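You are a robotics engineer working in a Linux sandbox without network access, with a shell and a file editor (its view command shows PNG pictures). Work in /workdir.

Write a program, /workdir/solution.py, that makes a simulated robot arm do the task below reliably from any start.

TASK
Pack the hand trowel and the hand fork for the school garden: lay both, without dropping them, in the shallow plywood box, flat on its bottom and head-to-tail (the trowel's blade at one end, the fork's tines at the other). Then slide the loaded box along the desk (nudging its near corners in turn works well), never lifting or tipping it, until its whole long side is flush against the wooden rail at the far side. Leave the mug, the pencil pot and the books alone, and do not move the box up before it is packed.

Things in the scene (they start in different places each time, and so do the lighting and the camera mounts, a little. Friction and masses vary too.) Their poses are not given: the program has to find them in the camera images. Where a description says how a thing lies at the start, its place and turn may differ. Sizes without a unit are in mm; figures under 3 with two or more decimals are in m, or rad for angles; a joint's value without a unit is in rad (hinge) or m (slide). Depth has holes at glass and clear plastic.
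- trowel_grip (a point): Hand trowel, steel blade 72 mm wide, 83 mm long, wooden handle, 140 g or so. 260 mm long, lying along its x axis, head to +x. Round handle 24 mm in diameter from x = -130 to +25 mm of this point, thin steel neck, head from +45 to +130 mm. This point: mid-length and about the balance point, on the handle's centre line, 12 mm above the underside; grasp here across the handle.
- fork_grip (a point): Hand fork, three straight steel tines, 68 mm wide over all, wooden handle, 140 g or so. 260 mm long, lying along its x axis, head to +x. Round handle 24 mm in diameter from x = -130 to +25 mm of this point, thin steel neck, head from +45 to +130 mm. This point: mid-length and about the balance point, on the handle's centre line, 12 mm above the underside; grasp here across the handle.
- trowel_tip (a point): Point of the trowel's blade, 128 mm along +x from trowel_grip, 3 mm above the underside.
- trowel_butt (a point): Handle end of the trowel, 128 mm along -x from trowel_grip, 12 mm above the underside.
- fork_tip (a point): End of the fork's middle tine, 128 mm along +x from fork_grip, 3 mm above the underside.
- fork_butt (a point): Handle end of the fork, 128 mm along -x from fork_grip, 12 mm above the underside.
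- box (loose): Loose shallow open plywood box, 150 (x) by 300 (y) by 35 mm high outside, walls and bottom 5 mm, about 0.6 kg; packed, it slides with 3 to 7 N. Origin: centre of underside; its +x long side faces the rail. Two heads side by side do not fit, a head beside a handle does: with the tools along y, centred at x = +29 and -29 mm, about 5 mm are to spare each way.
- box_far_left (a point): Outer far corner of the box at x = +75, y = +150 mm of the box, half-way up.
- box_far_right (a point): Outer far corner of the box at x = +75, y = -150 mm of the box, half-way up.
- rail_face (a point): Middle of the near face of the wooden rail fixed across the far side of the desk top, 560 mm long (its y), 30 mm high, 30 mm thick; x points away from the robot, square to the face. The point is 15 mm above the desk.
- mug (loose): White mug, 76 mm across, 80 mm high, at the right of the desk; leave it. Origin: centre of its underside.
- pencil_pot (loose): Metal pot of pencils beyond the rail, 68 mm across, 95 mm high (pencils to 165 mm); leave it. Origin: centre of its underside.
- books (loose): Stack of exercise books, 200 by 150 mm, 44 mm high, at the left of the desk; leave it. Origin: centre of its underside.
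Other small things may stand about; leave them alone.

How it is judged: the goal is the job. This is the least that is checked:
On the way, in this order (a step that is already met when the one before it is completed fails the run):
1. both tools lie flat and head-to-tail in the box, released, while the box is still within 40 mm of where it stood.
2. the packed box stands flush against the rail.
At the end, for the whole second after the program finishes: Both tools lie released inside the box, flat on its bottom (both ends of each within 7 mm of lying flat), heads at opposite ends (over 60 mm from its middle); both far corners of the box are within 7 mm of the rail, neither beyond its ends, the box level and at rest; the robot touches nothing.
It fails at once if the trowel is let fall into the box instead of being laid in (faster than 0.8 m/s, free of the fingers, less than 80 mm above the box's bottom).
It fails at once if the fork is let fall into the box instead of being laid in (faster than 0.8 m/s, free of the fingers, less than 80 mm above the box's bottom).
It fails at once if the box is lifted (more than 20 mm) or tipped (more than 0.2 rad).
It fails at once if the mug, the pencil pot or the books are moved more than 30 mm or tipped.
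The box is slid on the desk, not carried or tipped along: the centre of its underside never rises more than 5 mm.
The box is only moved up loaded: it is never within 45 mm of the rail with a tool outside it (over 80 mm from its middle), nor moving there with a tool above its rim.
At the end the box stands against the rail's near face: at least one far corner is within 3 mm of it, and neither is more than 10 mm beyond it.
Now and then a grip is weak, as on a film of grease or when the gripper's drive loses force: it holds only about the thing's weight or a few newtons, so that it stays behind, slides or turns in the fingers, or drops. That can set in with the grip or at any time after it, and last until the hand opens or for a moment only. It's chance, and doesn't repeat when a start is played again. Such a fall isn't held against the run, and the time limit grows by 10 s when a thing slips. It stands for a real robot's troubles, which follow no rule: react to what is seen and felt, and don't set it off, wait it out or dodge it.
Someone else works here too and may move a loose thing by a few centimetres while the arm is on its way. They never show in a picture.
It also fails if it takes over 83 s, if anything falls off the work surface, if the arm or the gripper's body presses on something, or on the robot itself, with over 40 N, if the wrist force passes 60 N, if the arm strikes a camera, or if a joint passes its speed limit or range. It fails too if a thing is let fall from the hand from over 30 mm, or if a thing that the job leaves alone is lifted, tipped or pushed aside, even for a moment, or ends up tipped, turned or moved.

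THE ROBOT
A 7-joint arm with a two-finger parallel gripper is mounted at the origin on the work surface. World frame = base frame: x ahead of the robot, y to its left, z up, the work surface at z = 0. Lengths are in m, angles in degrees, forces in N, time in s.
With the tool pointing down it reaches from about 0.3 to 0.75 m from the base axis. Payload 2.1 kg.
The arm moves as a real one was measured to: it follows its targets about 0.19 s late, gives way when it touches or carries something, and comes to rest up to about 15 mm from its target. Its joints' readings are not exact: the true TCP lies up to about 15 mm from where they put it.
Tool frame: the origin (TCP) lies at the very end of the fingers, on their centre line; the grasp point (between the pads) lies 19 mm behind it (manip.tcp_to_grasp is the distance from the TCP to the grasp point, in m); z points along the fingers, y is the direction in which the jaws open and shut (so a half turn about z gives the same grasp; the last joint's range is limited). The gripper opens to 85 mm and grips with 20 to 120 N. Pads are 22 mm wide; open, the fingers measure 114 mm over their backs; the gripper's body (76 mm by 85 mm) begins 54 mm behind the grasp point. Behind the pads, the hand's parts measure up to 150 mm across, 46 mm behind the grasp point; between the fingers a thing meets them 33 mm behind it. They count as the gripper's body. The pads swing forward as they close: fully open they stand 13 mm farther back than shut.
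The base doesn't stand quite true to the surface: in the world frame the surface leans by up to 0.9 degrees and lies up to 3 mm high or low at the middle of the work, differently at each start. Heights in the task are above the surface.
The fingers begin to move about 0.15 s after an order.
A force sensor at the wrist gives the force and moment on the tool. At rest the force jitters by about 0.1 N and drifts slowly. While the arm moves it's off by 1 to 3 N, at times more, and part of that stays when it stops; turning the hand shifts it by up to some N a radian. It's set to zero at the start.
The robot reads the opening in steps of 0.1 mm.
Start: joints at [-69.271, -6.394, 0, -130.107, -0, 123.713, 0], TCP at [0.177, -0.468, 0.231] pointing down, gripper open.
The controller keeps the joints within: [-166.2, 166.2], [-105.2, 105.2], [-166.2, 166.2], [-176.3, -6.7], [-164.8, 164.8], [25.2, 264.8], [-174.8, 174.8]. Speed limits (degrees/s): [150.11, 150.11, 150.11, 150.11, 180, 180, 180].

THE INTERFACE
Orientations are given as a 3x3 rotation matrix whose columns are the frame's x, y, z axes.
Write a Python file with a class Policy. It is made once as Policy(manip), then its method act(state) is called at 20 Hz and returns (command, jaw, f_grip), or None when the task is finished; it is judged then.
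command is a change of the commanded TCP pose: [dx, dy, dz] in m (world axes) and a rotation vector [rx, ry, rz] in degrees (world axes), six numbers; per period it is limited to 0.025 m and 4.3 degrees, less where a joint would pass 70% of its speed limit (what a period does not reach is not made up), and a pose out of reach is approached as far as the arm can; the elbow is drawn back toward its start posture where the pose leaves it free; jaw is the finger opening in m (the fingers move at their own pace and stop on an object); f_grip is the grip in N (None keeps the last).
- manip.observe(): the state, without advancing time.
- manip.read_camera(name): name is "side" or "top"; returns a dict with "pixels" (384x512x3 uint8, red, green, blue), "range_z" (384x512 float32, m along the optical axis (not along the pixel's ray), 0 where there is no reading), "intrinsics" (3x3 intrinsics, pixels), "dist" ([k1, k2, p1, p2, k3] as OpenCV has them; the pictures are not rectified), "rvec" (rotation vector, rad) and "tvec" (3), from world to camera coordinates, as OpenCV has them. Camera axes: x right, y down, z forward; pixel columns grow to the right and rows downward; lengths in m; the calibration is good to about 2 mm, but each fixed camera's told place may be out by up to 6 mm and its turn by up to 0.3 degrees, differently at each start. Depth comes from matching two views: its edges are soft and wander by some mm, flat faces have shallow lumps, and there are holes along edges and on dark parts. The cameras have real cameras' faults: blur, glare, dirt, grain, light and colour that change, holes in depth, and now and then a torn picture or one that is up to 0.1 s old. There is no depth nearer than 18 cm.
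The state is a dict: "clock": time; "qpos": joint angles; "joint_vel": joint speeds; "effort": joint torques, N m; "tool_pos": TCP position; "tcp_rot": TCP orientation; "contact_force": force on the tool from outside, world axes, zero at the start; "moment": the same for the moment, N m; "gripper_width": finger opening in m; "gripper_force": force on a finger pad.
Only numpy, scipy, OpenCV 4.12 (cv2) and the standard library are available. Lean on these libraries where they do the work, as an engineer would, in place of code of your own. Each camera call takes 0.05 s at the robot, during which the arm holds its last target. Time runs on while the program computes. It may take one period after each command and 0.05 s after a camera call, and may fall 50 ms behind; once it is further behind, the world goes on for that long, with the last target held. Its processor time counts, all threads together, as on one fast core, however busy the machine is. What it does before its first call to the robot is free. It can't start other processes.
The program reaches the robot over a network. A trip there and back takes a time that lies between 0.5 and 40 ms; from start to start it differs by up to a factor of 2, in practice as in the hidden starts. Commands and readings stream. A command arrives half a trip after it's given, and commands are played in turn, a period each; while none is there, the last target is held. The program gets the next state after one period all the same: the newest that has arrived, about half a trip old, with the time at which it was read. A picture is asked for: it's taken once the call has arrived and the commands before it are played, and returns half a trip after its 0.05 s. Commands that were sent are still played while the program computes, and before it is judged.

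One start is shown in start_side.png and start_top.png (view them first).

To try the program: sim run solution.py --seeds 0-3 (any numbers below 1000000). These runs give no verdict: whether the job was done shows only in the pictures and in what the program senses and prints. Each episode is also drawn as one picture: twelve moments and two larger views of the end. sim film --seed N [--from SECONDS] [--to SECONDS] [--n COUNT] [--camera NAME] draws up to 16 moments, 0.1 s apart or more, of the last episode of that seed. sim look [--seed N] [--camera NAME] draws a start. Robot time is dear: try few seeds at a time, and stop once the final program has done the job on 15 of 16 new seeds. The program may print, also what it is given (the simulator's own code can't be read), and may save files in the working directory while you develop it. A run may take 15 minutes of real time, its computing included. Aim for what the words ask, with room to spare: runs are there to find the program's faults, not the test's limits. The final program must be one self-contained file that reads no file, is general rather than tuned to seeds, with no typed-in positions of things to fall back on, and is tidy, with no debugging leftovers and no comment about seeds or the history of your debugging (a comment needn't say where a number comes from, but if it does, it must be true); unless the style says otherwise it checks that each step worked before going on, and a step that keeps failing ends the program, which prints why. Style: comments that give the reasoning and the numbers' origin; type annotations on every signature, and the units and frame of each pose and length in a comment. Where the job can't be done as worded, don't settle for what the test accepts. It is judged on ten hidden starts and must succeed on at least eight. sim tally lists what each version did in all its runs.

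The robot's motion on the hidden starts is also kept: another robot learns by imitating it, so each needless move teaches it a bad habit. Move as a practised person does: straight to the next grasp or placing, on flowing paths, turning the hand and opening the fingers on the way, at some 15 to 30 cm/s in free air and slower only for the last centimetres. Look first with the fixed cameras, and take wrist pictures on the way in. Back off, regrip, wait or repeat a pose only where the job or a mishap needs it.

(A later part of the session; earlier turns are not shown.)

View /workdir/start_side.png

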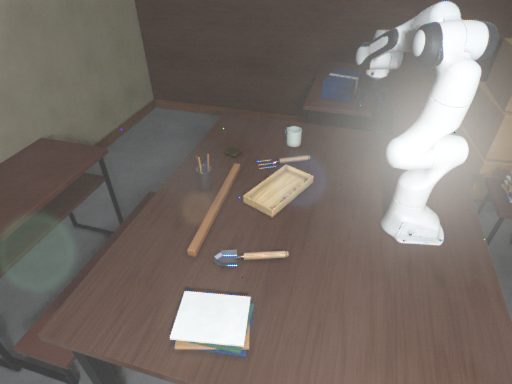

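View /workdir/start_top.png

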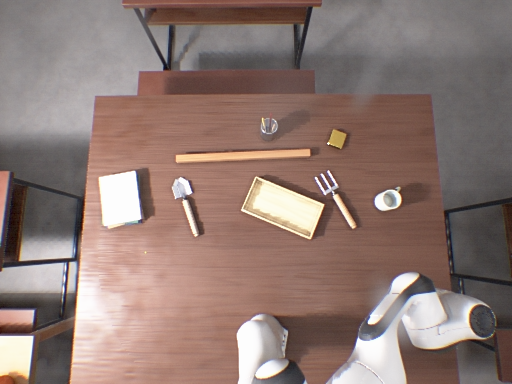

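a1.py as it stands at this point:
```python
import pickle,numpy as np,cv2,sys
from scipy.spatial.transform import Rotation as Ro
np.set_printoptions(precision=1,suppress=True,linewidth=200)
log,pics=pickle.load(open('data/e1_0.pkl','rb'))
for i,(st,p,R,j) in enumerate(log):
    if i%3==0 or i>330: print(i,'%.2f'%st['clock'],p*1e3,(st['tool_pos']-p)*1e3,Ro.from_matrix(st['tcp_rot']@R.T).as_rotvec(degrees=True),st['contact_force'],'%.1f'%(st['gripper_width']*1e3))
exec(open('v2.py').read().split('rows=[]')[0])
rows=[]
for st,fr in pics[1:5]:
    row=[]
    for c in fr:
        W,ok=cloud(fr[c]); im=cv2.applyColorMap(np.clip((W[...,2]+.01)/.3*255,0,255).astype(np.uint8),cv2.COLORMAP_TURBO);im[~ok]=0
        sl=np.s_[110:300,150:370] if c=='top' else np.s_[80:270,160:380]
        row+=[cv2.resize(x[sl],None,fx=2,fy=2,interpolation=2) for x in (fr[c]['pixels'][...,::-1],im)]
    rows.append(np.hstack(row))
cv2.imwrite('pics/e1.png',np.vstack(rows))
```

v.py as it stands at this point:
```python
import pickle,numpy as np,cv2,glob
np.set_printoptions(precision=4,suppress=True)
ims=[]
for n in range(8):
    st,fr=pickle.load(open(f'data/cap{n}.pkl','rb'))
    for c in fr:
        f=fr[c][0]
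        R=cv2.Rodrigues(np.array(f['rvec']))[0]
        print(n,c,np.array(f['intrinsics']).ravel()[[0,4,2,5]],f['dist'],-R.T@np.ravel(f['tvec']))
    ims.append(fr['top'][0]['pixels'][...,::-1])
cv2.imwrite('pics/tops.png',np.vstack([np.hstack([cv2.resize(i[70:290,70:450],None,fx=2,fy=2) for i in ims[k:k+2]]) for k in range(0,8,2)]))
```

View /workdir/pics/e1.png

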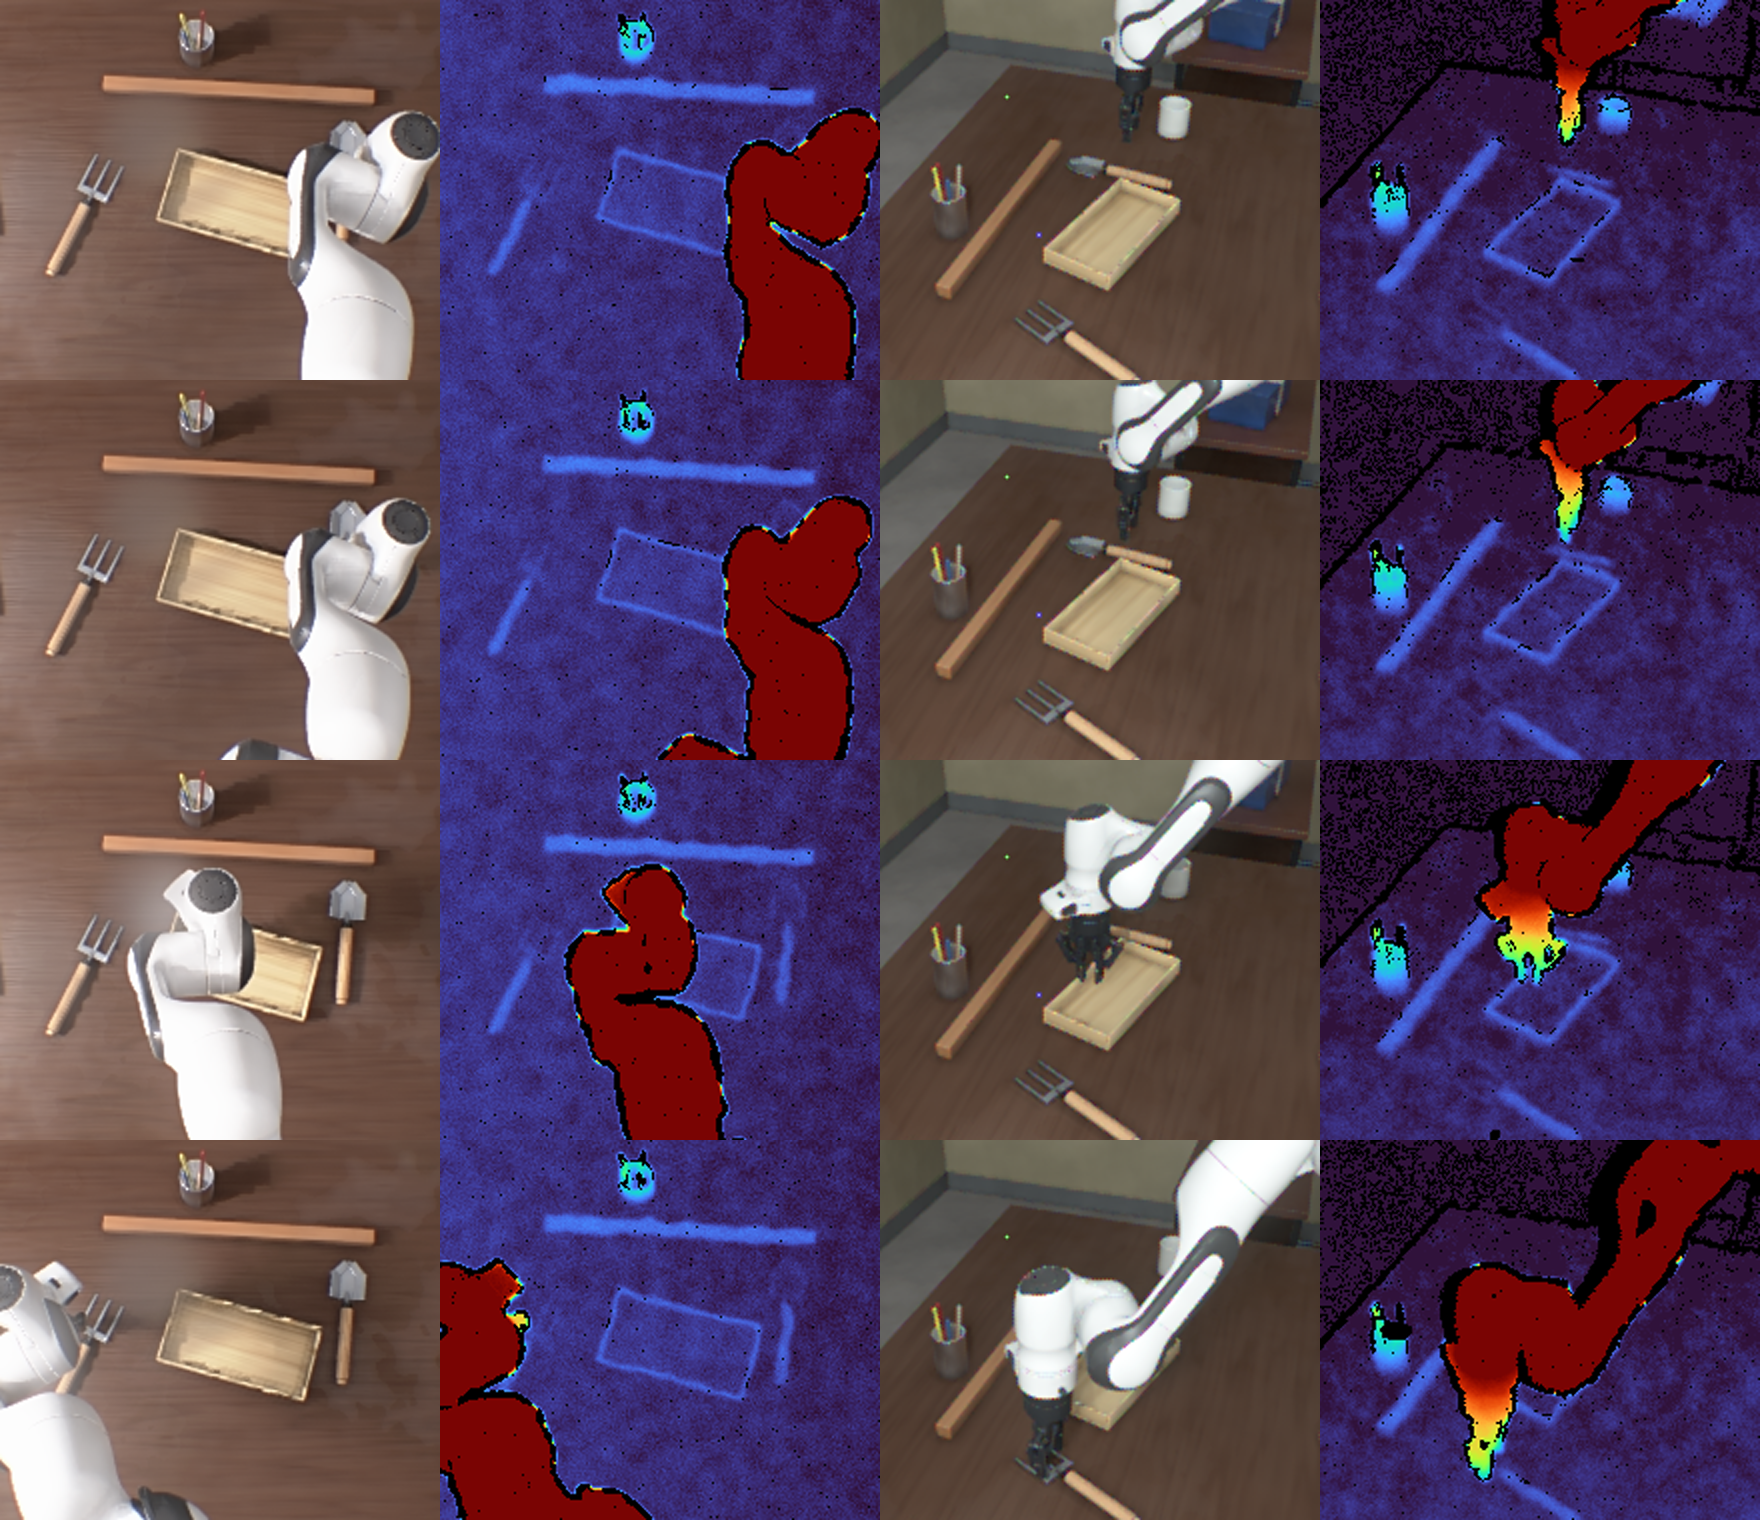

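```bash
cd /workdir; cat > kin.py <<'E'
import numpy as np
from scipy.spatial.transform import Rotation as Ro
DH=[(0,.333,0),(0,0,-90),(0,.316,90),(.0825,0,90),(-.0825,.384,-90),(0,0,90),(.088,0,90)]
def fk(q,L=0.):
    T=np.eye(4);ax=[];o=[]
    for (a,d,al),t in zip(DH,np.radians(q)):
        ca,sa=np.cos(np.radians(al)),np.sin(np.radians(al));c,s=np.cos(t),np.sin(t)
        T=T@np.array([[c,-s,0,a],[s*ca,c*ca,-sa,-sa*d],[s*sa,c*sa,ca,ca*d],[0,0,0,1]])
        ax.append(T[:3,2]);o.append(T[:3,3])
    p=T[:3,3]+T[:3,2]*L;ax=np.array(ax)
    return p,T[:3,:3],np.vstack([np.cross(ax,p-np.array(o)).T,ax.T])
E
cat > a2.py <<'E'
import pickle,numpy as np
from kin import *
from scipy.optimize import least_squares
np.set_printoptions(precision=3,suppress=True,linewidth=200)
log,pics=pickle.load(open('data/e1_0.pkl','rb'))
for i in (0,100,300):
    st=log[i][0];p,R,J=fk(st['qpos']);print(R.T@(st['tool_pos']-p),Ro.from_matrix(R.T@st['tcp_rot']).as_rotvec(degrees=True),st['qpos'])
L=(R.T@(st['tool_pos']-p))[2]
q=log[0][0]['qpos'].copy();q0=q.copy();QT=[]
for st,p,R,j in log:
    for k in range(3):
        pp,RR,J=fk(q,L);e=np.r_[p-pp,Ro.from_matrix(R@RR.T).as_rotvec()]
        Ji=np.linalg.pinv(J);q=q+np.degrees(Ji@e)+(.05*(np.eye(7)-Ji@J)@(q0-q) if k==0 else 0)
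    QT.append(q.copy())
QT=np.array(QT);Q=np.array([l[0]['qpos'] for l in log]);t=np.array([l[0]['clock'] for l in log])
for i in range(0,370,8):print(i,Q[i].round(1),(QT[i]-Q[i]).round(2))
E
python a2.py
cat > exp2.py <<'E'
exec(open('/workdir/exp1.py').read().replace('e1_','e2_'))
def run(s):
    s.jaw=.06
    yield from s.move([.45,0,.35],0,2.5)
    yield from s.move([.3,.5,.45],60,2.5)
    def mv(yaw,T):
        p0,R0=s.p.copy(),s.R.copy(); R1=Ro.from_rotvec([38,0,0],degrees=True).as_matrix()@down(yaw)
        rv=Ro.from_matrix(R1@R0.T).as_rotvec(); n=int(T*20)
        for i in range(1,n+1):
            u=i/n; u=u*u*(3-2*u)
            yield p0+(np.array([.27,.64,.52])-p0)*u, Ro.from_rotvec(rv*u).as_matrix()@R0
    yield from mv(90,2); yield from s.wait(.6); s.snap()
    s.jaw=.024; yield from s.wait(.6); s.snap()
    s.jaw=.06; yield from mv(0,2.2); yield from s.wait(.6); s.snap()
Policy.run=run
E
python - <<'E'
s=open('/workdir/exp2.py').read().split('\n',1)[1]
open('/workdir/exp2.py','w').write(open('/workdir/exp1.py').read().replace('e1_','e2_')+s)
E
sim run exp2.py --seeds 3
cat > a3.py <<'E'
import pickle,numpy as np,cv2
log,pics=pickle.load(open('data/e2_0.pkl','rb'))
out=[]
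for st,fr in pics:
    f=fr['side']
    y,z=np.meshgrid(np.arange(-100,100,.333),np.arange(-200,30,.333))
    a=st['tcp_rot'][:,1 if len(out)<2 else 0]
    P=st['tool_pos']+y[...,None]*1e-3*a+z[...,None]*1e-3*st['tcp_rot'][:,2]
    uv=cv2.projectPoints(P.reshape(-1,3),np.array(f['rvec']),np.array(f['tvec']),np.array(f['intrinsics']),np.array(f['dist']))[0].reshape(*y.shape,2).astype(np.float32)
    im=cv2.remap(f['pixels'][...,::-1],uv,None,cv2.INTER_CUBIC)
    im=(255*(im/255)**.6).astype(np.uint8)
    for k in range(0,600,60): im[::4,k]=(0,255,0)
    for k in range(0,690,60): im[k,::4]=(0,255,0)
    im[600,::2]=im[::2,300]=(0,0,255)
    out.append(im)
cv2.imwrite('pics/hand.png',np.hstack(out))
E
python a3.py
```

View /workdir/pics/hand.png

```text
[-0.   -0.    0.28] [0. 0. 0.] [ -69.271   -6.399    0.002 -130.131    0.     123.711    0.001]
[ 0.   -0.    0.28] [0. 0. 0.] [ -31.992   21.701    5.854 -119.809   -4.222  140.61   -27.917]
[-0.   -0.    0.28] [ 0. -0.  0.] [  30.454   21.545   -0.637 -117.911   -0.246  140.157   28.882]
0 [ -69.3   -6.4    0.  -130.1    0.   123.7    0. ] [ 0. -0.  0. -0.  0.  0. -0.]
8 [ -69.2   -6.4    0.2 -130.2    0.   123.7   -0. ] [ 1.82 -0.08  1.45 -1.4   0.23  1.39 -2.07]
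16 [ -65.5   -6.1    3.5 -132.1   -0.   125.4   -3. ] [ 4.88  2.33  4.37 -1.43  0.67  4.34 -6.01]
24 [ -56.7   -1.9   10.1 -133.2    0.   131.1  -10.1] [ 3.76  7.94  5.58  4.92 -2.27  3.02 -6.52]
32 [ -47.7    7.5   15.  -127.6   -2.5  134.7  -17.5] [-0.44  7.98  4.87  7.34 -4.87 -0.02 -3.43]
40 [ -42.7   15.    15.6 -120.9   -4.9  134.9  -21.8] [-4.75  2.35  5.08  2.41 -3.64 -0.4   0.13]
48 [ -40.9   16.    13.8 -119.8   -4.9  134.9  -23. ] [-6.67  1.39  6.94  1.23 -3.67 -0.41  1.41]
56 [ -39.    16.    12.  -119.7   -4.9  134.9  -23.3] [-8.58  1.4   8.86  1.15 -3.71 -0.41  1.66]
64 [ -37.3   16.    10.2 -119.6   -4.9  134.9  -23.4] [-10.1    2.65  10.35   0.76  -4.44   1.06   2.33]
72 [ -35.9   18.6    8.7 -119.6   -4.9  137.5  -23.5] [-10.76   4.13  10.8    0.27  -6.76   2.78   3.91]
80 [ -34.6   21.7    7.3 -119.7   -4.9  140.4  -23.5] [-12.07   1.01  12.26   0.3   -6.82  -0.03   3.97]
88 [ -33.7   21.7    6.4 -119.7   -4.6  140.5  -23.7] [-13.05   1.02  13.22   0.29  -7.16  -0.17   4.21]
96 [ -32.9   21.7    5.8 -119.7   -4.2  140.5  -24.7] [-13.91  -0.07  15.69  -1.61  -8.14   0.37   0.56]
104 [ -30.9   21.     7.3 -121.3   -4.2  141.2  -34.2] [-15.74  -2.43  20.88  -5.45 -10.03   1.17  -6.68]
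112 [ -27.4   17.5   13.  -126.6   -4.8  142.6  -53.5] [-17.82  -0.7   23.72  -3.92 -11.84   0.34  -8.04]
120 [ -22.8   15.1   18.  -129.7   -6.1  143.   -72.9] [-20.95   2.14  24.    -1.17 -12.92  -0.67  -1.34]
128 [ -19.2   14.7   18.8 -130.1   -6.3  143.   -82.9] [-24.26   2.85  24.02  -0.63 -13.23  -0.86   6.65]
136 [ -17.2   14.6   17.  -130.1   -6.3  143.1  -84.7] [-26.3    2.94  25.93  -0.63 -13.26  -0.87   8.39]
144 [ -15.    14.5   14.8 -130.1   -6.3  143.1  -84.9] [-28.57   3.08  28.19  -0.63 -13.28  -0.93   8.67]
152 [ -12.8   14.4   12.6 -130.1   -5.8  143.2  -85.3] [-30.51   3.61  30.15  -0.1  -14.02  -1.21   9.25]
160 [ -11.3   14.3   11.1 -130.1   -5.3  143.3  -85.7] [-31.69   4.26  31.43   0.75 -14.97  -1.72   9.88]
168 [  -9.8   14.3    9.6 -130.    -4.8  143.3  -86. ] [-32.89   4.82  32.68   1.32 -15.83  -2.1   10.43]
176 [  -8.5   14.3    8.4 -129.7   -4.4  143.3  -86.3] [-34.05   4.84  33.99   1.07 -16.33  -2.11  10.94]
184 [  -7.2   14.3    7.4 -129.7   -4.   143.3  -86.4] [-35.     4.87  35.03   1.07 -16.82  -2.13  11.48]
192 [  -6.    14.3    6.6 -129.7   -3.6  143.3  -86.4] [-35.89   4.91  35.92   1.06 -17.25  -2.14  11.95]
200 [  -4.9   14.3    5.9 -129.7   -3.3  143.3  -86.4] [-36.95   4.84  36.69   0.94 -17.54  -2.1   11.98]
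208 [  -4.3   14.3    5.2 -129.7   -3.   143.3  -86.4] [-38.03   4.21  37.68   0.09 -17.39  -1.73  11.75]
216 [  -3.6   14.3    4.6 -129.7   -2.8  143.3  -86.4] [-39.02   3.57  38.55  -0.76 -17.2   -1.35  11.51]
224 [  -3.1   14.2    4.1 -130.    -2.6  143.3  -86.5] [-39.66   3.44  39.15  -0.78 -17.25  -1.21  11.54]
232 [  -2.7   14.1    3.6 -130.1   -2.4  143.3  -86.8] [-40.36   3.55  39.55  -0.67 -17.37  -1.19  11.33]
240 [  -2.7   14.1    3.1 -130.1   -2.2  143.3  -87.4] [-40.76   3.52  39.98  -0.67 -17.5   -1.17  11.44]
248 [  -2.6   14.1    2.7 -130.1   -2.   143.3  -87.9] [-40.99   3.51  40.35  -0.67 -17.62  -1.17  11.68]
256 [  -2.5   14.1    2.4 -130.1   -1.9  143.3  -88.1] [-40.5    3.45  40.49  -0.71 -17.63  -1.13  13.76]
264 [  -0.7   14.1    2.2 -130.1   -1.3  143.3  -83.1] [-34.73   3.28  39.12  -0.43 -17.43  -1.08  30.47]
272 [   7.8   14.1    2.2 -130.1   -1.2  143.4  -52.8] [-27.91   5.36  35.16   3.3  -17.42  -2.43  42.33]
280 [  19.8   15.4    1.6 -127.    -1.   143.2   -9.8] [-25.18   8.14  30.99   7.33 -17.85  -4.97  37.23]
288 [  28.6   19.7    0.  -120.6   -0.4  141.1   20.7] [-27.72   5.95  30.1    4.77 -18.12  -4.31  21.17]
296 [  30.5   21.5   -0.5 -118.    -0.2  140.2   28.6] [-29.15   4.15  30.3    2.3  -18.05  -3.38  13.51]
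304 [  30.5   21.5   -0.6 -117.9   -0.2  140.1   29. ] [-28.97   4.04  30.22   2.18 -17.92  -3.28  13.11]
312 [  30.5   21.5   -0.6 -117.9   -0.2  140.1   29. ] [-28.86   4.    30.11   2.16 -17.84  -3.25  13.02]
320 [  30.5   21.6   -0.6 -118.    -0.2  140.1   29.2] [-29.1    0.56  31.17  -4.87 -17.36   0.64  14.71]
328 [  32.9   19.4    0.2 -125.7   -0.2  144.    32.5] [-31.39  -4.1   33.67 -11.95 -16.55   5.31  16.54]
336 [  36.9   13.7    1.7 -139.    -0.2  151.3   37.9] [-35.51  -0.56  34.46  -4.14 -16.72   1.41  14.01]
344 [  37.7   11.5    1.8 -142.5   -0.2  153.    39.1] [-37.09   1.68  35.04  -0.61 -17.16  -0.34  13.21]
352 [  37.7   11.5    1.8 -142.6   -0.2  153.1   39.1] [-36.95   2.7   34.65  -0.45 -18.62   0.14  14.25]
360 [  37.7   11.5    1.8 -143.1   -0.2  153.9   39.1] [-35.97   4.07  33.32   0.33 -20.48   0.25  15.59]
368 [  37.7   12.3    1.8 -143.3   -0.2  155.    39.1] [-34.66   4.51  31.7    0.75 -22.08   0.06  16.75]
seed 3: ran (12.75 s)
  peaks (forces smoothed over 0.04 s; joint_speed as a share of its limit): {'wrist_N': 0.87, 'joint_speed': 0.34}
seed 3 drawn, picture: /workdir/pics/film_10_3.png
1 run
```

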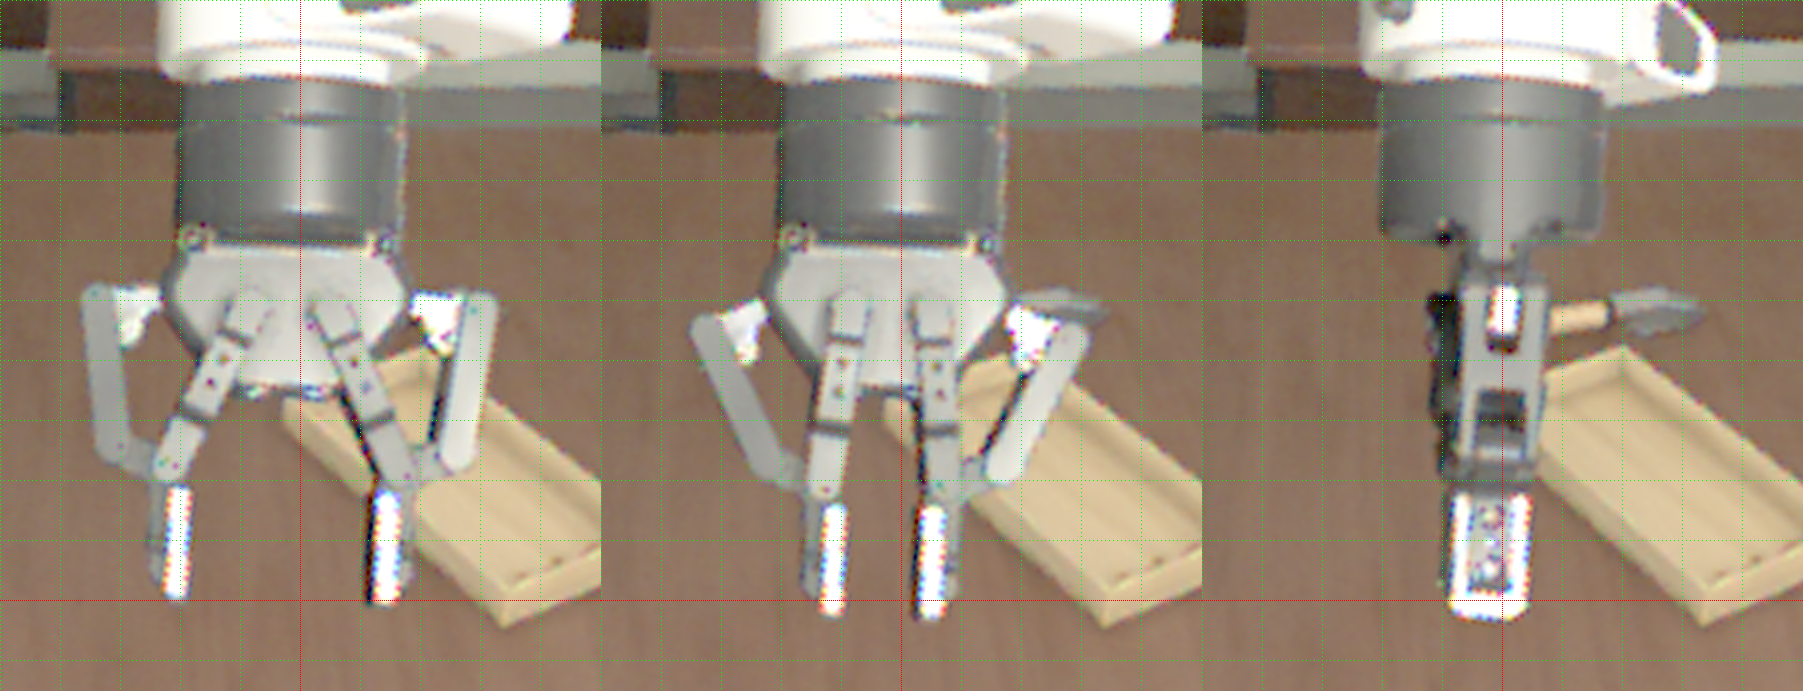

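```bash
cd /workdir; cat > part_see.py <<'E'
"""Pack a trowel and a fork head-to-tail in a box, then slide the box up to the rail.

Units are m, rad, s and N unless a comment says otherwise.  Frames:
  world  the robot's base frame, in which it reports and is commanded;
  desk   the world frame levelled so that the desk top is z = 0, as the side camera sees it.
A "pose" is (x, y, yaw) in the desk frame.  A "hand pose" is (x, y, z, yaw) of the TCP in the
desk frame, fingers pointing down; at yaw 0 the jaws open along y.

The arm's readings and the cameras' mounts are each out by more than the box has to spare, so
the side camera measures the fingers and their target in one picture, and touch gives the height.
"""
from __future__ import annotations

from dataclasses import dataclass
from itertools import product
from typing import Any, Callable, Generator, Optional

import cv2
import numpy as np
from scipy.spatial import ConvexHull
from scipy.spatial.transform import Rotation

cv2.setNumThreads(1)  # all threads' time is charged, so more of them gain nothing

Array = np.ndarray

# ---- Sizes from the task sheet (m, each in the thing's own frame) ----
BOX_HALF = np.array([0.075, 0.150])
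BOX_HEIGHT = 0.035
PLY = 0.005                      # walls and bottom
RAIL_HALF = np.array([0.015, 0.280])
RAIL_HEIGHT = 0.030
HANDLE_RADIUS = 0.012
HANDLE_SPAN = (-0.130, 0.025)    # along the tool, from its grip point
HEAD_SPAN = (0.045, 0.130)
HEAD_HALF = 0.036                # the trowel's; the fork is 2 mm less, so both are treated alike
FINGER = 0.0145                  # thickness: (114 - 85) / 2 mm
PAD_HALF = 0.011

# The part of the desk that is searched (desk frame): the arm's reach plus a tool's length.
AREA_X, AREA_Y = (0.20, 0.92), (-0.64, 0.64)
AREA_MIDDLE = np.array([np.mean(AREA_X), np.mean(AREA_Y), 0.0])
CELL = 0.005                     # of the search maps; a pixel covers about 4 mm of desk
TALL = 0.055                     # above the rim plus depth noise: this hides what lies behind it


# =============================== Geometry ===============================

def wrap(angle: float, period: float = 2 * np.pi) -> float:
    """The equivalent angle nearest to zero (rad)."""
    return (angle + period / 2) % period - period / 2


def turn(yaw: float) -> Array:
    """Rotation by yaw (rad) in the desk plane, 2 x 2."""
    return np.array([[np.cos(yaw), -np.sin(yaw)], [np.sin(yaw), np.cos(yaw)]])


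def to_desk(pose: Array, points: Any) -> Array:
    """Points (m; x, y and perhaps z) from a thing's own frame to the desk frame."""
    out = np.array(points, float)
    out[..., :2] = out[..., :2] @ turn(pose[2]).T + pose[:2]
    return out


def to_own(pose: Array, points: Any) -> Array:
    """Points (m; x, y and perhaps z) from the desk frame to a thing's own frame."""
    out = np.array(points, float)
    out[..., :2] = (out[..., :2] - pose[:2]) @ turn(pose[2])
    return out


def block(xs: Any, ys: Any, zs: Any) -> Array:
    """Corners (m) of the block that spans the given ranges."""
    return np.array(list(product(xs, ys, zs)), float)


def both(half: float) -> tuple[float, float]:
    """The range from -half to +half."""
    return -half, half


# Shapes are lists of convex parts, each given by its corners (m, own frame).
_RING = np.linspace(0, 2 * np.pi, 16, endpoint=False)
BOX_SHAPE = [block(both(BOX_HALF[0]), both(BOX_HALF[1]), (0, BOX_HEIGHT))]
RAIL_SHAPE = [block(both(RAIL_HALF[0]), both(RAIL_HALF[1]), (0, RAIL_HEIGHT))]
HANDLE_SHAPE = [np.array([(x, HANDLE_RADIUS * np.cos(a), HANDLE_RADIUS * (1 + np.sin(a)))
                          for x in HANDLE_SPAN for a in _RING])]


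def pad_swing(width: float) -> float:
    """How far (m) the fingertips stand behind the TCP at an opening (m).

    They hang on 57 mm links that stand upright at 10 mm; that gives the sheet's 13 to 14 mm.
    """
    return 0.057 - float(np.sqrt(0.057 ** 2 - (width / 2 - 0.005) ** 2))


def hand_shape(width: float) -> list[Array]:
    """The gripper at an opening (m): origin at the TCP, z up.  Measured from close-up pictures."""
    gap, tip = width / 2, pad_swing(width)

    def link(start: tuple[float, float], end: tuple[float, float], half_x: float) -> Array:
        """A bar 12 mm thick between two pivots (y, z)."""
        return np.array([(x, y + 0.006 * np.cos(a), z + 0.006 * np.sin(a))
                         for x in both(half_x) for y, z in (start, end) for a in _RING[::2]])

    knuckle, heel = (gap + 0.008, tip + 0.045), (gap + 0.0265, tip + 0.051)
    finger = [np.vstack([block(both(PAD_HALF), (gap, gap + 0.0075), (tip, tip + 0.045)),
                         block(both(0.007), [gap + FINGER], (tip + 0.010, tip + 0.045))]),
              link(knuckle, (0.013, 0.104), 0.019),
              link(knuckle, heel, 0.014),
              link(heel, (0.058 + width / 12, 0.090 + 0.27 * width), 0.014)]
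    palm = np.vstack([block(both(0.030), both(half), [z])
                      for half, z in ((0.016, 0.073), (0.040, 0.106), (0.036, 0.125))])
    barrel = np.array([(0.0375 * np.cos(a), 0.0375 * np.sin(a), z)
                       for a in _RING for z in (0.125, 0.175)])
    return finger + [part * (1, -1, 1) for part in finger] + [palm, barrel]


# =============================== Seeing ===============================

def levelling(normal: Array) -> Array:
    """The smallest rotation that stands a plane's normal upright."""
    return Rotation.align_vectors([[0.0, 0.0, 1.0]], [normal])[0].as_matrix()


class Camera:
    """A fixed camera, with its told pose corrected so that the desk it sees is z = 0."""

    def __init__(self, shot: dict[str, Any]) -> None:
        self.matrix = np.array(shot["intrinsics"], float)
        self.dist = np.array(shot["dist"], float).ravel()
        self.rot = cv2.Rodrigues(np.array(shot["rvec"], float))[0].T  # camera axes, desk frame
        self.place = -self.rot @ np.ravel(shot["tvec"])               # m, desk frame
        depth = shot["range_z"]
        flat = cv2.initInverseRectificationMap(self.matrix, self.dist, None, np.eye(3),
                                               depth.shape[::-1], cv2.CV_32FC2)[0]
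        self.rays = np.dstack([flat, np.ones_like(depth)])            # camera frame, z = 1

        # Fit the desk top, dropping whatever stands on it a little more at each pass.
        cloud = (self.rays * depth[..., None])[::3, ::3].reshape(-1, 3) @ self.rot.T + self.place
        cloud -= AREA_MIDDLE
        cloud = cloud[(np.abs(cloud) < (np.ptp(AREA_X) / 2, np.ptp(AREA_Y) / 2, 0.03)).all(1)]
        design = np.c_[cloud[:, :2], np.ones(len(cloud))]
        keep = np.ones(len(cloud), bool)
        for limit in (0.015, 0.009, 0.007, 0.007):  # ends at about twice the depth noise
            plane = np.linalg.lstsq(design[keep], cloud[keep, 2], rcond=None)[0]
            keep = np.abs(design @ plane - cloud[:, 2]) < limit
        self.desk_normal = np.array([-plane[0], -plane[1], 1.0])      # world frame
        level = levelling(self.desk_normal)
        self.rot = level @ self.rot
        self.place = level @ (self.place - AREA_MIDDLE - (0, 0, plane[2])) + AREA_MIDDLE
        self.sink = (self.rays @ self.rot[2]).astype(np.float32)      # z gained per m of depth

    def agree(self, own: Array, other: Array) -> None:
        """Slide and turn the camera so that its landmarks land on the other's (m, desk x, y)."""
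        a, b = own - own.mean(0), other - other.mean(0)
        yaw = np.arctan2(np.sum(a[:, 0] * b[:, 1] - a[:, 1] * b[:, 0]), np.sum(a * b))
        self.place[:2] = turn(yaw) @ (self.place[:2] - own.mean(0)) + other.mean(0)
        self.rot[:2] = turn(yaw) @ self.rot[:2]

    def project(self, points: Array) -> Array:
        """Pixels (column, row) of points (m, desk frame).

        Written out because cv2.projectPoints also builds a Jacobian, too slow for whole maps.
        """
        local = (points - self.place) @ self.rot
        x, y = local[..., 0] / local[..., 2], local[..., 1] / local[..., 2]
        k1, k2, p1, p2, k3 = self.dist
        r2 = x * x + y * y
        gain = 1 + r2 * (k1 + r2 * (k2 + r2 * k3))
        bent = np.stack([x * gain + 2 * p1 * x * y + p2 * (r2 + 2 * x * x),
                         y * gain + 2 * p2 * x * y + p1 * (r2 + 2 * y * y)], -1)
        return (bent * np.diag(self.matrix)[:2] + self.matrix[:2, 2]).astype(np.float32)

    def outline(self, parts: list[Array]) -> tuple[Array, Array]:
        """Points (m, desk frame) 2 pixels apart on a shape's outline, and its outward normals
        there (image axes).  The parts are given in the desk frame."""
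        hulls, points, normals, owner = [], [], [], []
        for index, part in enumerate(parts):
            pixels = self.project(part)
            order = cv2.convexHull(pixels, returnPoints=False).ravel()
            ring, corners = pixels[order], part[order]
            edge = np.roll(ring, -1, 0) - ring
            length = np.linalg.norm(edge, axis=1) + 1e-9
            outward = np.c_[edge[:, 1], -edge[:, 0]] / length[:, None]
            ends = np.cumsum(length)
            along = np.arange(1.0, ends[-1], 2.0)
            side = np.searchsorted(ends, along)
            share = (1 - (ends[side] - along) / length[side])[:, None]
            points.append(corners[side] * (1 - share) + np.roll(corners, -1, 0)[side] * share)
            normals.append(outward[side])
            owner.append(np.full(len(side), index))
            hulls.append((outward, np.sum(outward * ring, 1)))
        points, normals, owner = np.vstack(points), np.vstack(normals), np.concatenate(owner)
        outside = self.project(points) + normals  # an edge needs a pixel of background to show
        free = np.ones(len(points), bool)
        for index, (outward, reach) in enumerate(hulls):
            free &= (owner == index) | ((outside @ outward.T - reach).max(1) > 0)
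        return points[free], normals[free].astype(np.float32)


def sample(image: Array, pixels: Array) -> Array:
    """An image's values at a 2-D array of pixel positions; zero outside it."""
    return cv2.remap(image, pixels, None, cv2.INTER_LINEAR)


@dataclass
class Fit:
    """Where an outline fitted best."""
    pose: Array    # desk frame
    match: float   # share of the visible outline that lies on an edge of the right sign
    seen: float    # share of the outline that is not hidden


class View:
    """One picture, as per-pixel cues."""

    def __init__(self, camera: Camera, shot: dict[str, Any]) -> None:
        self.camera = camera
        self.depth = shot["range_z"]
        valid = (self.depth > 0).astype(np.float32)
        raw = (self.depth * camera.sink + np.float32(camera.place[2])) * valid
        # Height above the desk (m), with small holes filled from their neighbours.
        self.height = cv2.blur(raw, (3, 3)) / np.maximum(cv2.blur(valid, (3, 3)), 0.1)
        self.hidden = cv2.dilate((self.height > TALL).astype(np.uint8), np.ones((7, 7), np.uint8))
        self.red, self.green, self.blue = cv2.split(shot["pixels"].astype(np.float32))

    def wood(self) -> Array:
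        """High on pale wood.  Taking off half the blue halves white glare, and the logarithm
        makes an edge as strong in dim light as in bright."""
        return cv2.log(np.maximum(self.green - 0.5 * self.blue, 0) + 15)

    def steel(self) -> Array:
        """High on grey things: desk, box and handles all lack blue."""
        return cv2.log((self.blue + 15) / (self.red + 15))

    def gripper(self) -> Array:
        """High on the gripper, which is dark and, even where it glints, not reddish."""
        return -cv2.log(np.maximum(self.red - 0.6 * self.blue, 0) + 15)

    def cover(self, parts: list[Array]) -> Array:
        """Mask of the pixels that parts (m, desk frame) take up."""
        mask = np.zeros_like(self.hidden)
        for part in parts:
            hull = cv2.convexHull(self.camera.project(part))
            cv2.fillConvexPoly(mask, np.round(hull * 16).astype(np.int32), 1, shift=4)
        return mask

    def fit(self, cue: Array, shape: list[Array], pose: Array, reach: float, swing: float,
            hidden: Optional[Array] = None) -> Fit:
        """Move a shape by up to reach (m) and swing (rad) from a pose until its outline lies
        where the cue falls off outward most steeply.  A grid search, coarse to fine."""
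        clear = np.ones_like(cue) if hidden is None else 1 - hidden.astype(np.float32)
        radius = max(np.linalg.norm(part[:, :2], axis=1).max() for part in shape)
        pose = np.array(pose, float)
        for step, blur, stride in ((0.006, 1.3, 2), (0.002, 0.8, 1), (0.0005, 0.8, 1)):
            points, normals = self.camera.outline([to_desk(pose, part) for part in shape])
            points, normals = points[::stride], normals[::stride]
            pixels = self.camera.project(points)
            own = to_own(pose, points)
            rates = np.stack([self.camera.project(to_desk(pose + 0.01 * unit, own)) - pixels
                              for unit in np.eye(3)]).reshape(3, -1) / np.float32(0.01)

            def ticks(span: float, tick: float) -> Array:
                return tick * np.arange(-round(span / tick), round(span / tick) + 1)

            moves = np.stack(np.meshgrid(ticks(reach, step), ticks(reach, step),
                                         ticks(swing, step / radius)), -1).reshape(-1, 3)
            tried = (moves.astype(np.float32) @ rates).reshape(len(moves), -1, 2) + pixels

            smooth = cv2.GaussianBlur(cue, (0, 0), blur)
            slope = [cv2.Sobel(smooth, -1, *order, scale=-1 / 8) for order in ((1, 0), (0, 1))]
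            # The square root keeps a few very strong edges from outvoting the rest.
            weight = clear / cv2.sqrt(cv2.magnitude(*slope) + 0.03)
            votes = sum(sample(slope[axis] * weight, tried) * normals[:, axis] for axis in (0, 1))
            best = int(np.argmax(votes.sum(1)))
            pose += moves[best]
            reach, swing = step, min(swing, step / radius)
        visible = sample(clear, tried[best][None])[0] > 0.5
        match = float(np.mean(votes[best][visible] > 0.1)) if visible.any() else 0.0
        return Fit(pose, match, float(visible.mean()))

    def range_error(self, parts: list[Array]) -> Optional[float]:
        """How much farther (m) the depth puts the inner pixels of parts (desk frame) than the
        parts themselves are; None if too few of them have a reading."""
        inner = cv2.erode(self.cover(parts), np.ones((5, 5), np.uint8)) & (self.depth > 0)
        rays = self.camera.rays[inner > 0] @ self.camera.rot.T
        expected = np.full(len(rays), np.inf)
        for part in parts:
            faces = ConvexHull(part).equations
            rate = rays @ faces[:, :3].T
            hit = -(faces[:, :3] @ self.camera.place + faces[:, 3]) / np.where(rate, rate, 1e-9)
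            enter = np.where(rate < 0, hit, 0).max(1)
            leave = np.where(rate > 0, hit, np.inf).min(1)
            expected = np.where(enter < leave, np.minimum(expected, enter), expected)
        error = self.depth[inner > 0] - expected
        error = error[np.abs(error) < 0.03]  # the rest is background, or the wrist in front
        return float(np.median(error)) if len(error) > 25 else None

    def plan(self, cue: Array, level: float) -> Array:
        """A cue laid out on a map of the desk (rows x, columns y) at a height (m)."""
        return sample(cue, self.camera.project(np.dstack([GRID, np.full(GRID.shape[:2], level)])))


GRID = np.stack(np.meshgrid(np.arange(*AREA_X, CELL), np.arange(*AREA_Y, CELL), indexing="ij"), -1)


def patch(chart: Array, yaw: float, xs: tuple[float, float], ys: tuple[float, float]) -> Array:
    raise NotImplementedError
E
cat > t1.py <<'E'
import pickle,time
from part_see import *
np.set_printoptions(precision=4,suppress=True,linewidth=200)
rows=[]
for n in (0,3,5,6):
    st,fr=pickle.load(open(f'data/cap{n}.pkl','rb'))
    t=time.process_time();c=Camera(fr['top'][0]);t1=time.process_time();v=View(c,fr['top'][0]);t2=time.process_time();w=v.plan(v.wood(),.02);print(t1-t,t2-t1,time.process_time()-t2)
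    nm=lambda a,l,h:np.clip((a-l)/(h-l)*255,0,255).astype(np.uint8)[::-1,::-1]
    rows.append(np.hstack([nm(w,3.3,5.3),nm(v.plan(v.steel(),.005),-.8,.2),nm(v.plan(v.height,.02),-.005,.045)]))
    d=[f['range_z'] for f in fr['top']];m=(d[0]>0)&(d[1]>0);print('frame diff',np.std(cv2.blur(np.where(m,d[0]-d[1],0),(7,7))[230:280,120:200]),np.std(cv2.blur(v.height,(7,7))[240:280,120:200]))
cv2.imwrite('pics/t.png',cv2.resize(np.vstack(rows),None,fx=2.2,fy=2.2))
E
python t1.py
```

View /workdir/pics/t.png

```text
0.08298959999999989 0.006701357000000074 0.0031615570000000925
frame diff 0.0011323723 0.0020435078
0.090985694 0.005284163999999869 0.003225903000000141
frame diff 0.0011054507 0.0013441045
0.07059101199999995 0.004422614999999963 0.0032972460000000314
frame diff 0.0011573263 0.002943845
0.059876346000000025 0.002676372000000038 0.0030456370000000454
frame diff 0.0013361843 0.0031855882
```

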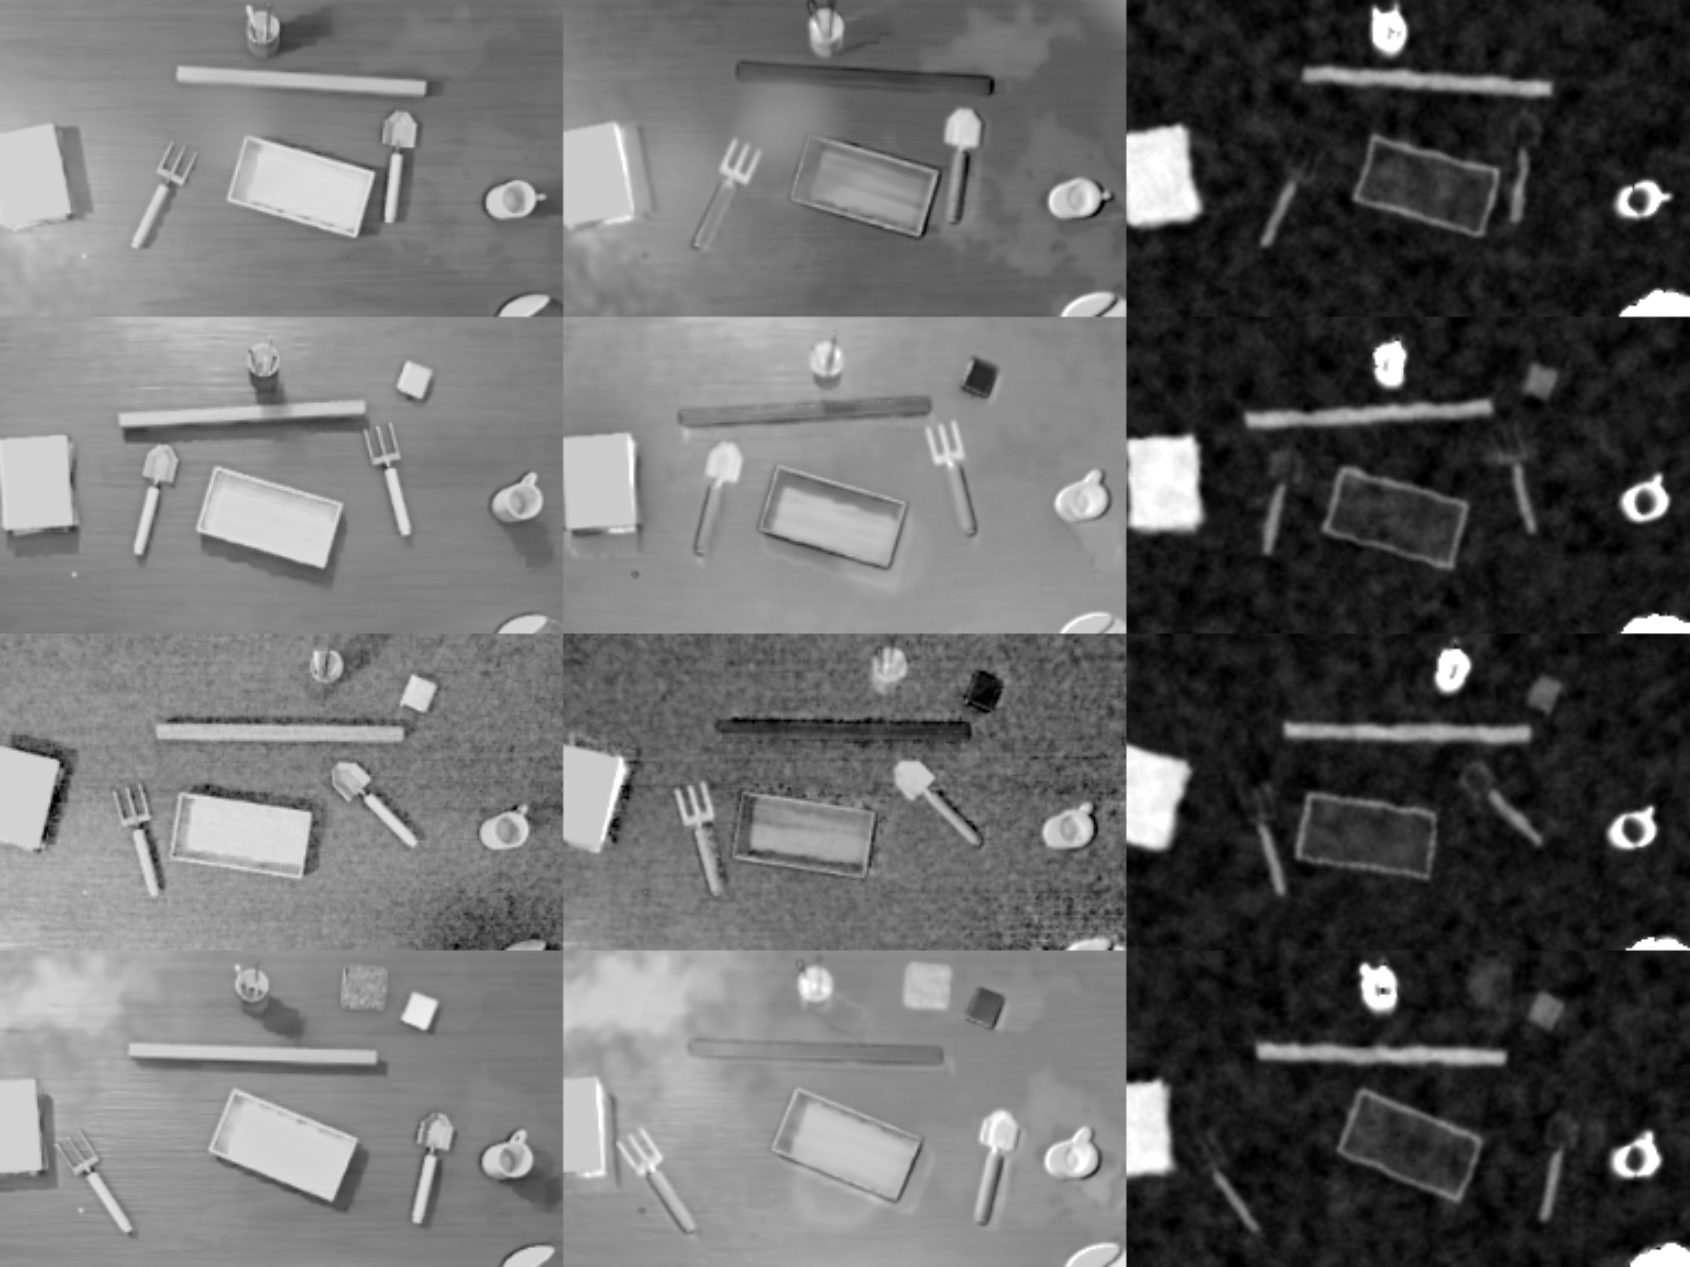

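```bash
cd /workdir; python - <<'E'
s=open('part_see.py').read()
s=s[:s.index('def patch(')]+'''def dots(xs: Any, ys: Any) -> Array:
    """Every pairing of the given x and y (m), as a list of points."""
    return np.array(list(product(xs, ys)), float)


def search(where: Array, yaws: Array,
           score: Callable[[Callable[[Array, Array], Array]], Array]) -> tuple[Array, Array]:
    """Try a template at the marked map cells and at each yaw (rad).

    score is handed mean(chart, points), which averages a map over points (m) of the template's
    own frame for every cell at once.  Returns poses (desk frame) and their scores, best first.
    """
    cells = np.argwhere(where)[:, ::-1].astype(np.float32)
    if not len(cells):
        raise Mishap("the desk looks empty")
    scores = []
    for yaw in yaws:
        def mean(chart: Array, points: Array) -> Array:
            shifts = (points @ turn(yaw).T / CELL)[:, ::-1].astype(np.float32)
            return sample(chart, shifts[:, None] + cells).mean(0)
        scores.append(score(mean))
    scores = np.array(scores)
    poses, best = np.c_[GRID[where], yaws[scores.argmax(0)]], scores.max(0)
    order = np.argsort(-best)
    return poses[order], best[order]


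def wall_distance(box: Array, points: Array) -> Array:
    """Signed distance (m, negative inside) of desk-frame points from the box's mid-wall line."""
    return (np.abs(to_own(box, points)[..., :2]) - (BOX_HALF - PLY / 2)).max(-1)


def find_rail(view: View) -> Array:
    """Pose of the rail's middle, x pointing away from the robot: a long ridge 30 mm high."""
    height = view.plan(view.height, RAIL_HEIGHT)
    along = np.linspace(-0.27, 0.27, 16)
    poses, scores = search(
        (height > 0.02) & (height < 0.04), np.radians(np.arange(-45, 45, 1.5)),
        lambda mean: mean(np.minimum(height, RAIL_HEIGHT), dots([0], along))
        - mean(np.minimum(height, RAIL_HEIGHT), dots(both(0.03), along)))
    fit = view.fit(view.wood(), RAIL_SHAPE, poses[0], 0.03, 0.03)
    if scores[0] < 0.012 or fit.match < GOOD_MATCH:
        raise Mishap("the rail is not to be seen")
    return fit.pose


def find_box(view: View, rail: Array) -> Array:
    """Pose of the box, x toward the rail: a raised rim with pale wood inside it."""
    height = np.minimum(view.plan(view.height, BOX_HEIGHT), 0.02)
    wood = cv2.blur(view.plan(view.wood(), BOX_HEIGHT), (3, 3))

    def ring(grow: float) -> Array:
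        x, y = BOX_HALF + grow
        return np.vstack([dots(both(x), np.linspace(-y, y, 8)), dots((-x / 2, x / 2), both(y))])

    broad = cv2.blur(wood, (21, 21))
    where = broad > np.percentile(broad, 88)
    where[1::2] = where[:, 1::2] = False
    poses, _ = search(
        where, rail[2] + np.radians(np.arange(-90, 90, 4)),
        lambda mean: 50 * (mean(height, ring(-0.003)) - mean(height, ring(0.018)))
        + mean(wood, ring(-0.012)) - mean(wood, ring(0.012)))
    fit = view.fit(view.wood(), BOX_SHAPE, poses[0], 0.018, 0.08, view.hidden)
    if fit.match < GOOD_MATCH:
        raise Mishap("the box is not to be seen")
    return fit.pose


def find_tools(view: View, rail: Array, box: Array) -> list[Array]:
    """Poses of the two tools' grip points: a ridge as long as a handle, with steel beyond it."""
    height = view.plan(view.height, 2 * HANDLE_RADIUS)
    blocked = cv2.dilate((height > 0.07).astype(np.uint8), np.ones((5, 5), np.uint8)) > 0
    blocked |= (np.abs(to_own(rail, GRID)) < RAIL_HALF + 0.008).all(-1)
    walls = wall_distance(box, GRID)
    height[walls < 0] -= PLY
    height[blocked | (np.abs(walls) < 0.008)] = 0  # walls and rail would pass for handles
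    relief = np.clip(height, 0, 0.02) / 0.02
    steel = view.plan(view.steel(), PLY)
    steel = np.clip(steel - cv2.blur(steel, (31, 31)), -0.2, 0.3) / 0.3

    middle = np.mean(HANDLE_SPAN)  # the template is centred on the handle
    halves = [np.linspace(0.01, 0.07, 4) * sign for sign in (-1, 1)]
    head = dots(np.array([0.055, 0.075, 0.095]) - middle, (-0.028, 0, 0.028))

    def score(mean: Callable[[Array, Array], Array]) -> Array:
        ridge = np.minimum(*[mean(relief, dots(half, [0])) - mean(relief, dots(half, both(0.025)))
                             for half in halves])
        overrun = mean(relief, dots(both(0.092), [0]))
        return ridge - 0.3 * overrun + 0.5 * mean(steel, head)

    poses, scores = search((relief > 0.5) & (cv2.blur(relief, (13, 13)) < 0.7),
                           np.radians(np.arange(0, 360, 4)), score)
    tools = []
    for _ in range(2):
        if not len(poses) or scores[0] < 0.4:
            raise Mishap("a tool is not to be seen")
        print('tool', scores[0])
        tools.append(np.r_[to_desk(poses[0], (-middle, 0)), wrap(poses[0, 2])])
        apart = (np.abs(to_own(poses[0], poses[:, :2])) > (0.11, 0.02)).any(1)
        poses, scores = poses[apart], scores[apart]
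    print('next', scores[:1])
    return tools
'''
s=s.replace('''

# =============================== Geometry''','''GOOD_MATCH = 0.6


class Mishap(Exception):
    """A step did not work; the message says how."""


# =============================== Geometry''')
open('part_see.py','w').write(s)
E
cat > t2.py <<'E'
import pickle,time
from part_see import *
np.set_printoptions(precision=1,suppress=True,linewidth=200)
U=np.array([1e3,1e3,57.3])
for n in range(8):
    st,fr=pickle.load(open(f'data/cap{n}.pkl','rb'))
    c=Camera(fr['top'][0]);v=View(c,fr['top'][0]);cs=Camera(fr['side'][0]);vs=View(cs,fr['side'][0])
    t=[time.process_time()];rail=find_rail(v);t+=[time.process_time()];box=find_box(v,rail);t+=[time.process_time()];tools=find_tools(v,rail,box);t+=[time.process_time()]
    print(n,np.diff(t)*1e3)
    for nm,sh,p in [('rail',RAIL_SHAPE,rail),('box',BOX_SHAPE,box)]+[('tool',HANDLE_SHAPE,x) for x in tools]:
        a=v.fit(v.wood(),sh,p,.012,.08,v.hidden);t=time.process_time();b=vs.fit(vs.wood(),sh,p,.06,.25,vs.hidden);t=time.process_time()-t
        rep=[View(cs,f) for f in fr['side']];rep=np.std([x.fit(x.wood(),sh,b.pose+[.003,.002,.01],.012,.05,x.hidden).pose for x in rep],0)
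        print('  ',nm,a.pose*U,'coarse',(p-a.pose)*U,'side',(b.pose-a.pose)*U,'m %.2f %.2f'%(a.match,b.match),'ms %.0f'%(t*1e3),rep*U)
E
python t2.py
```

```text
Traceback (most recent call last):
  File "/workdir/t2.py", line 8, in <module>
    t=[time.process_time()];rail=find_rail(v);t+=[time.process_time()];box=find_box(v,rail);t+=[time.process_time()];tools=find_tools(v,rail,box);t+=[time.process_time()]
                                                                           ~~~~~~~~^^^^^^^^
  File "/workdir/part_see.py", line 379, in find_box
    raise Mishap("the box is not to be seen")
part_see.Mishap: the box is not to be seen
```

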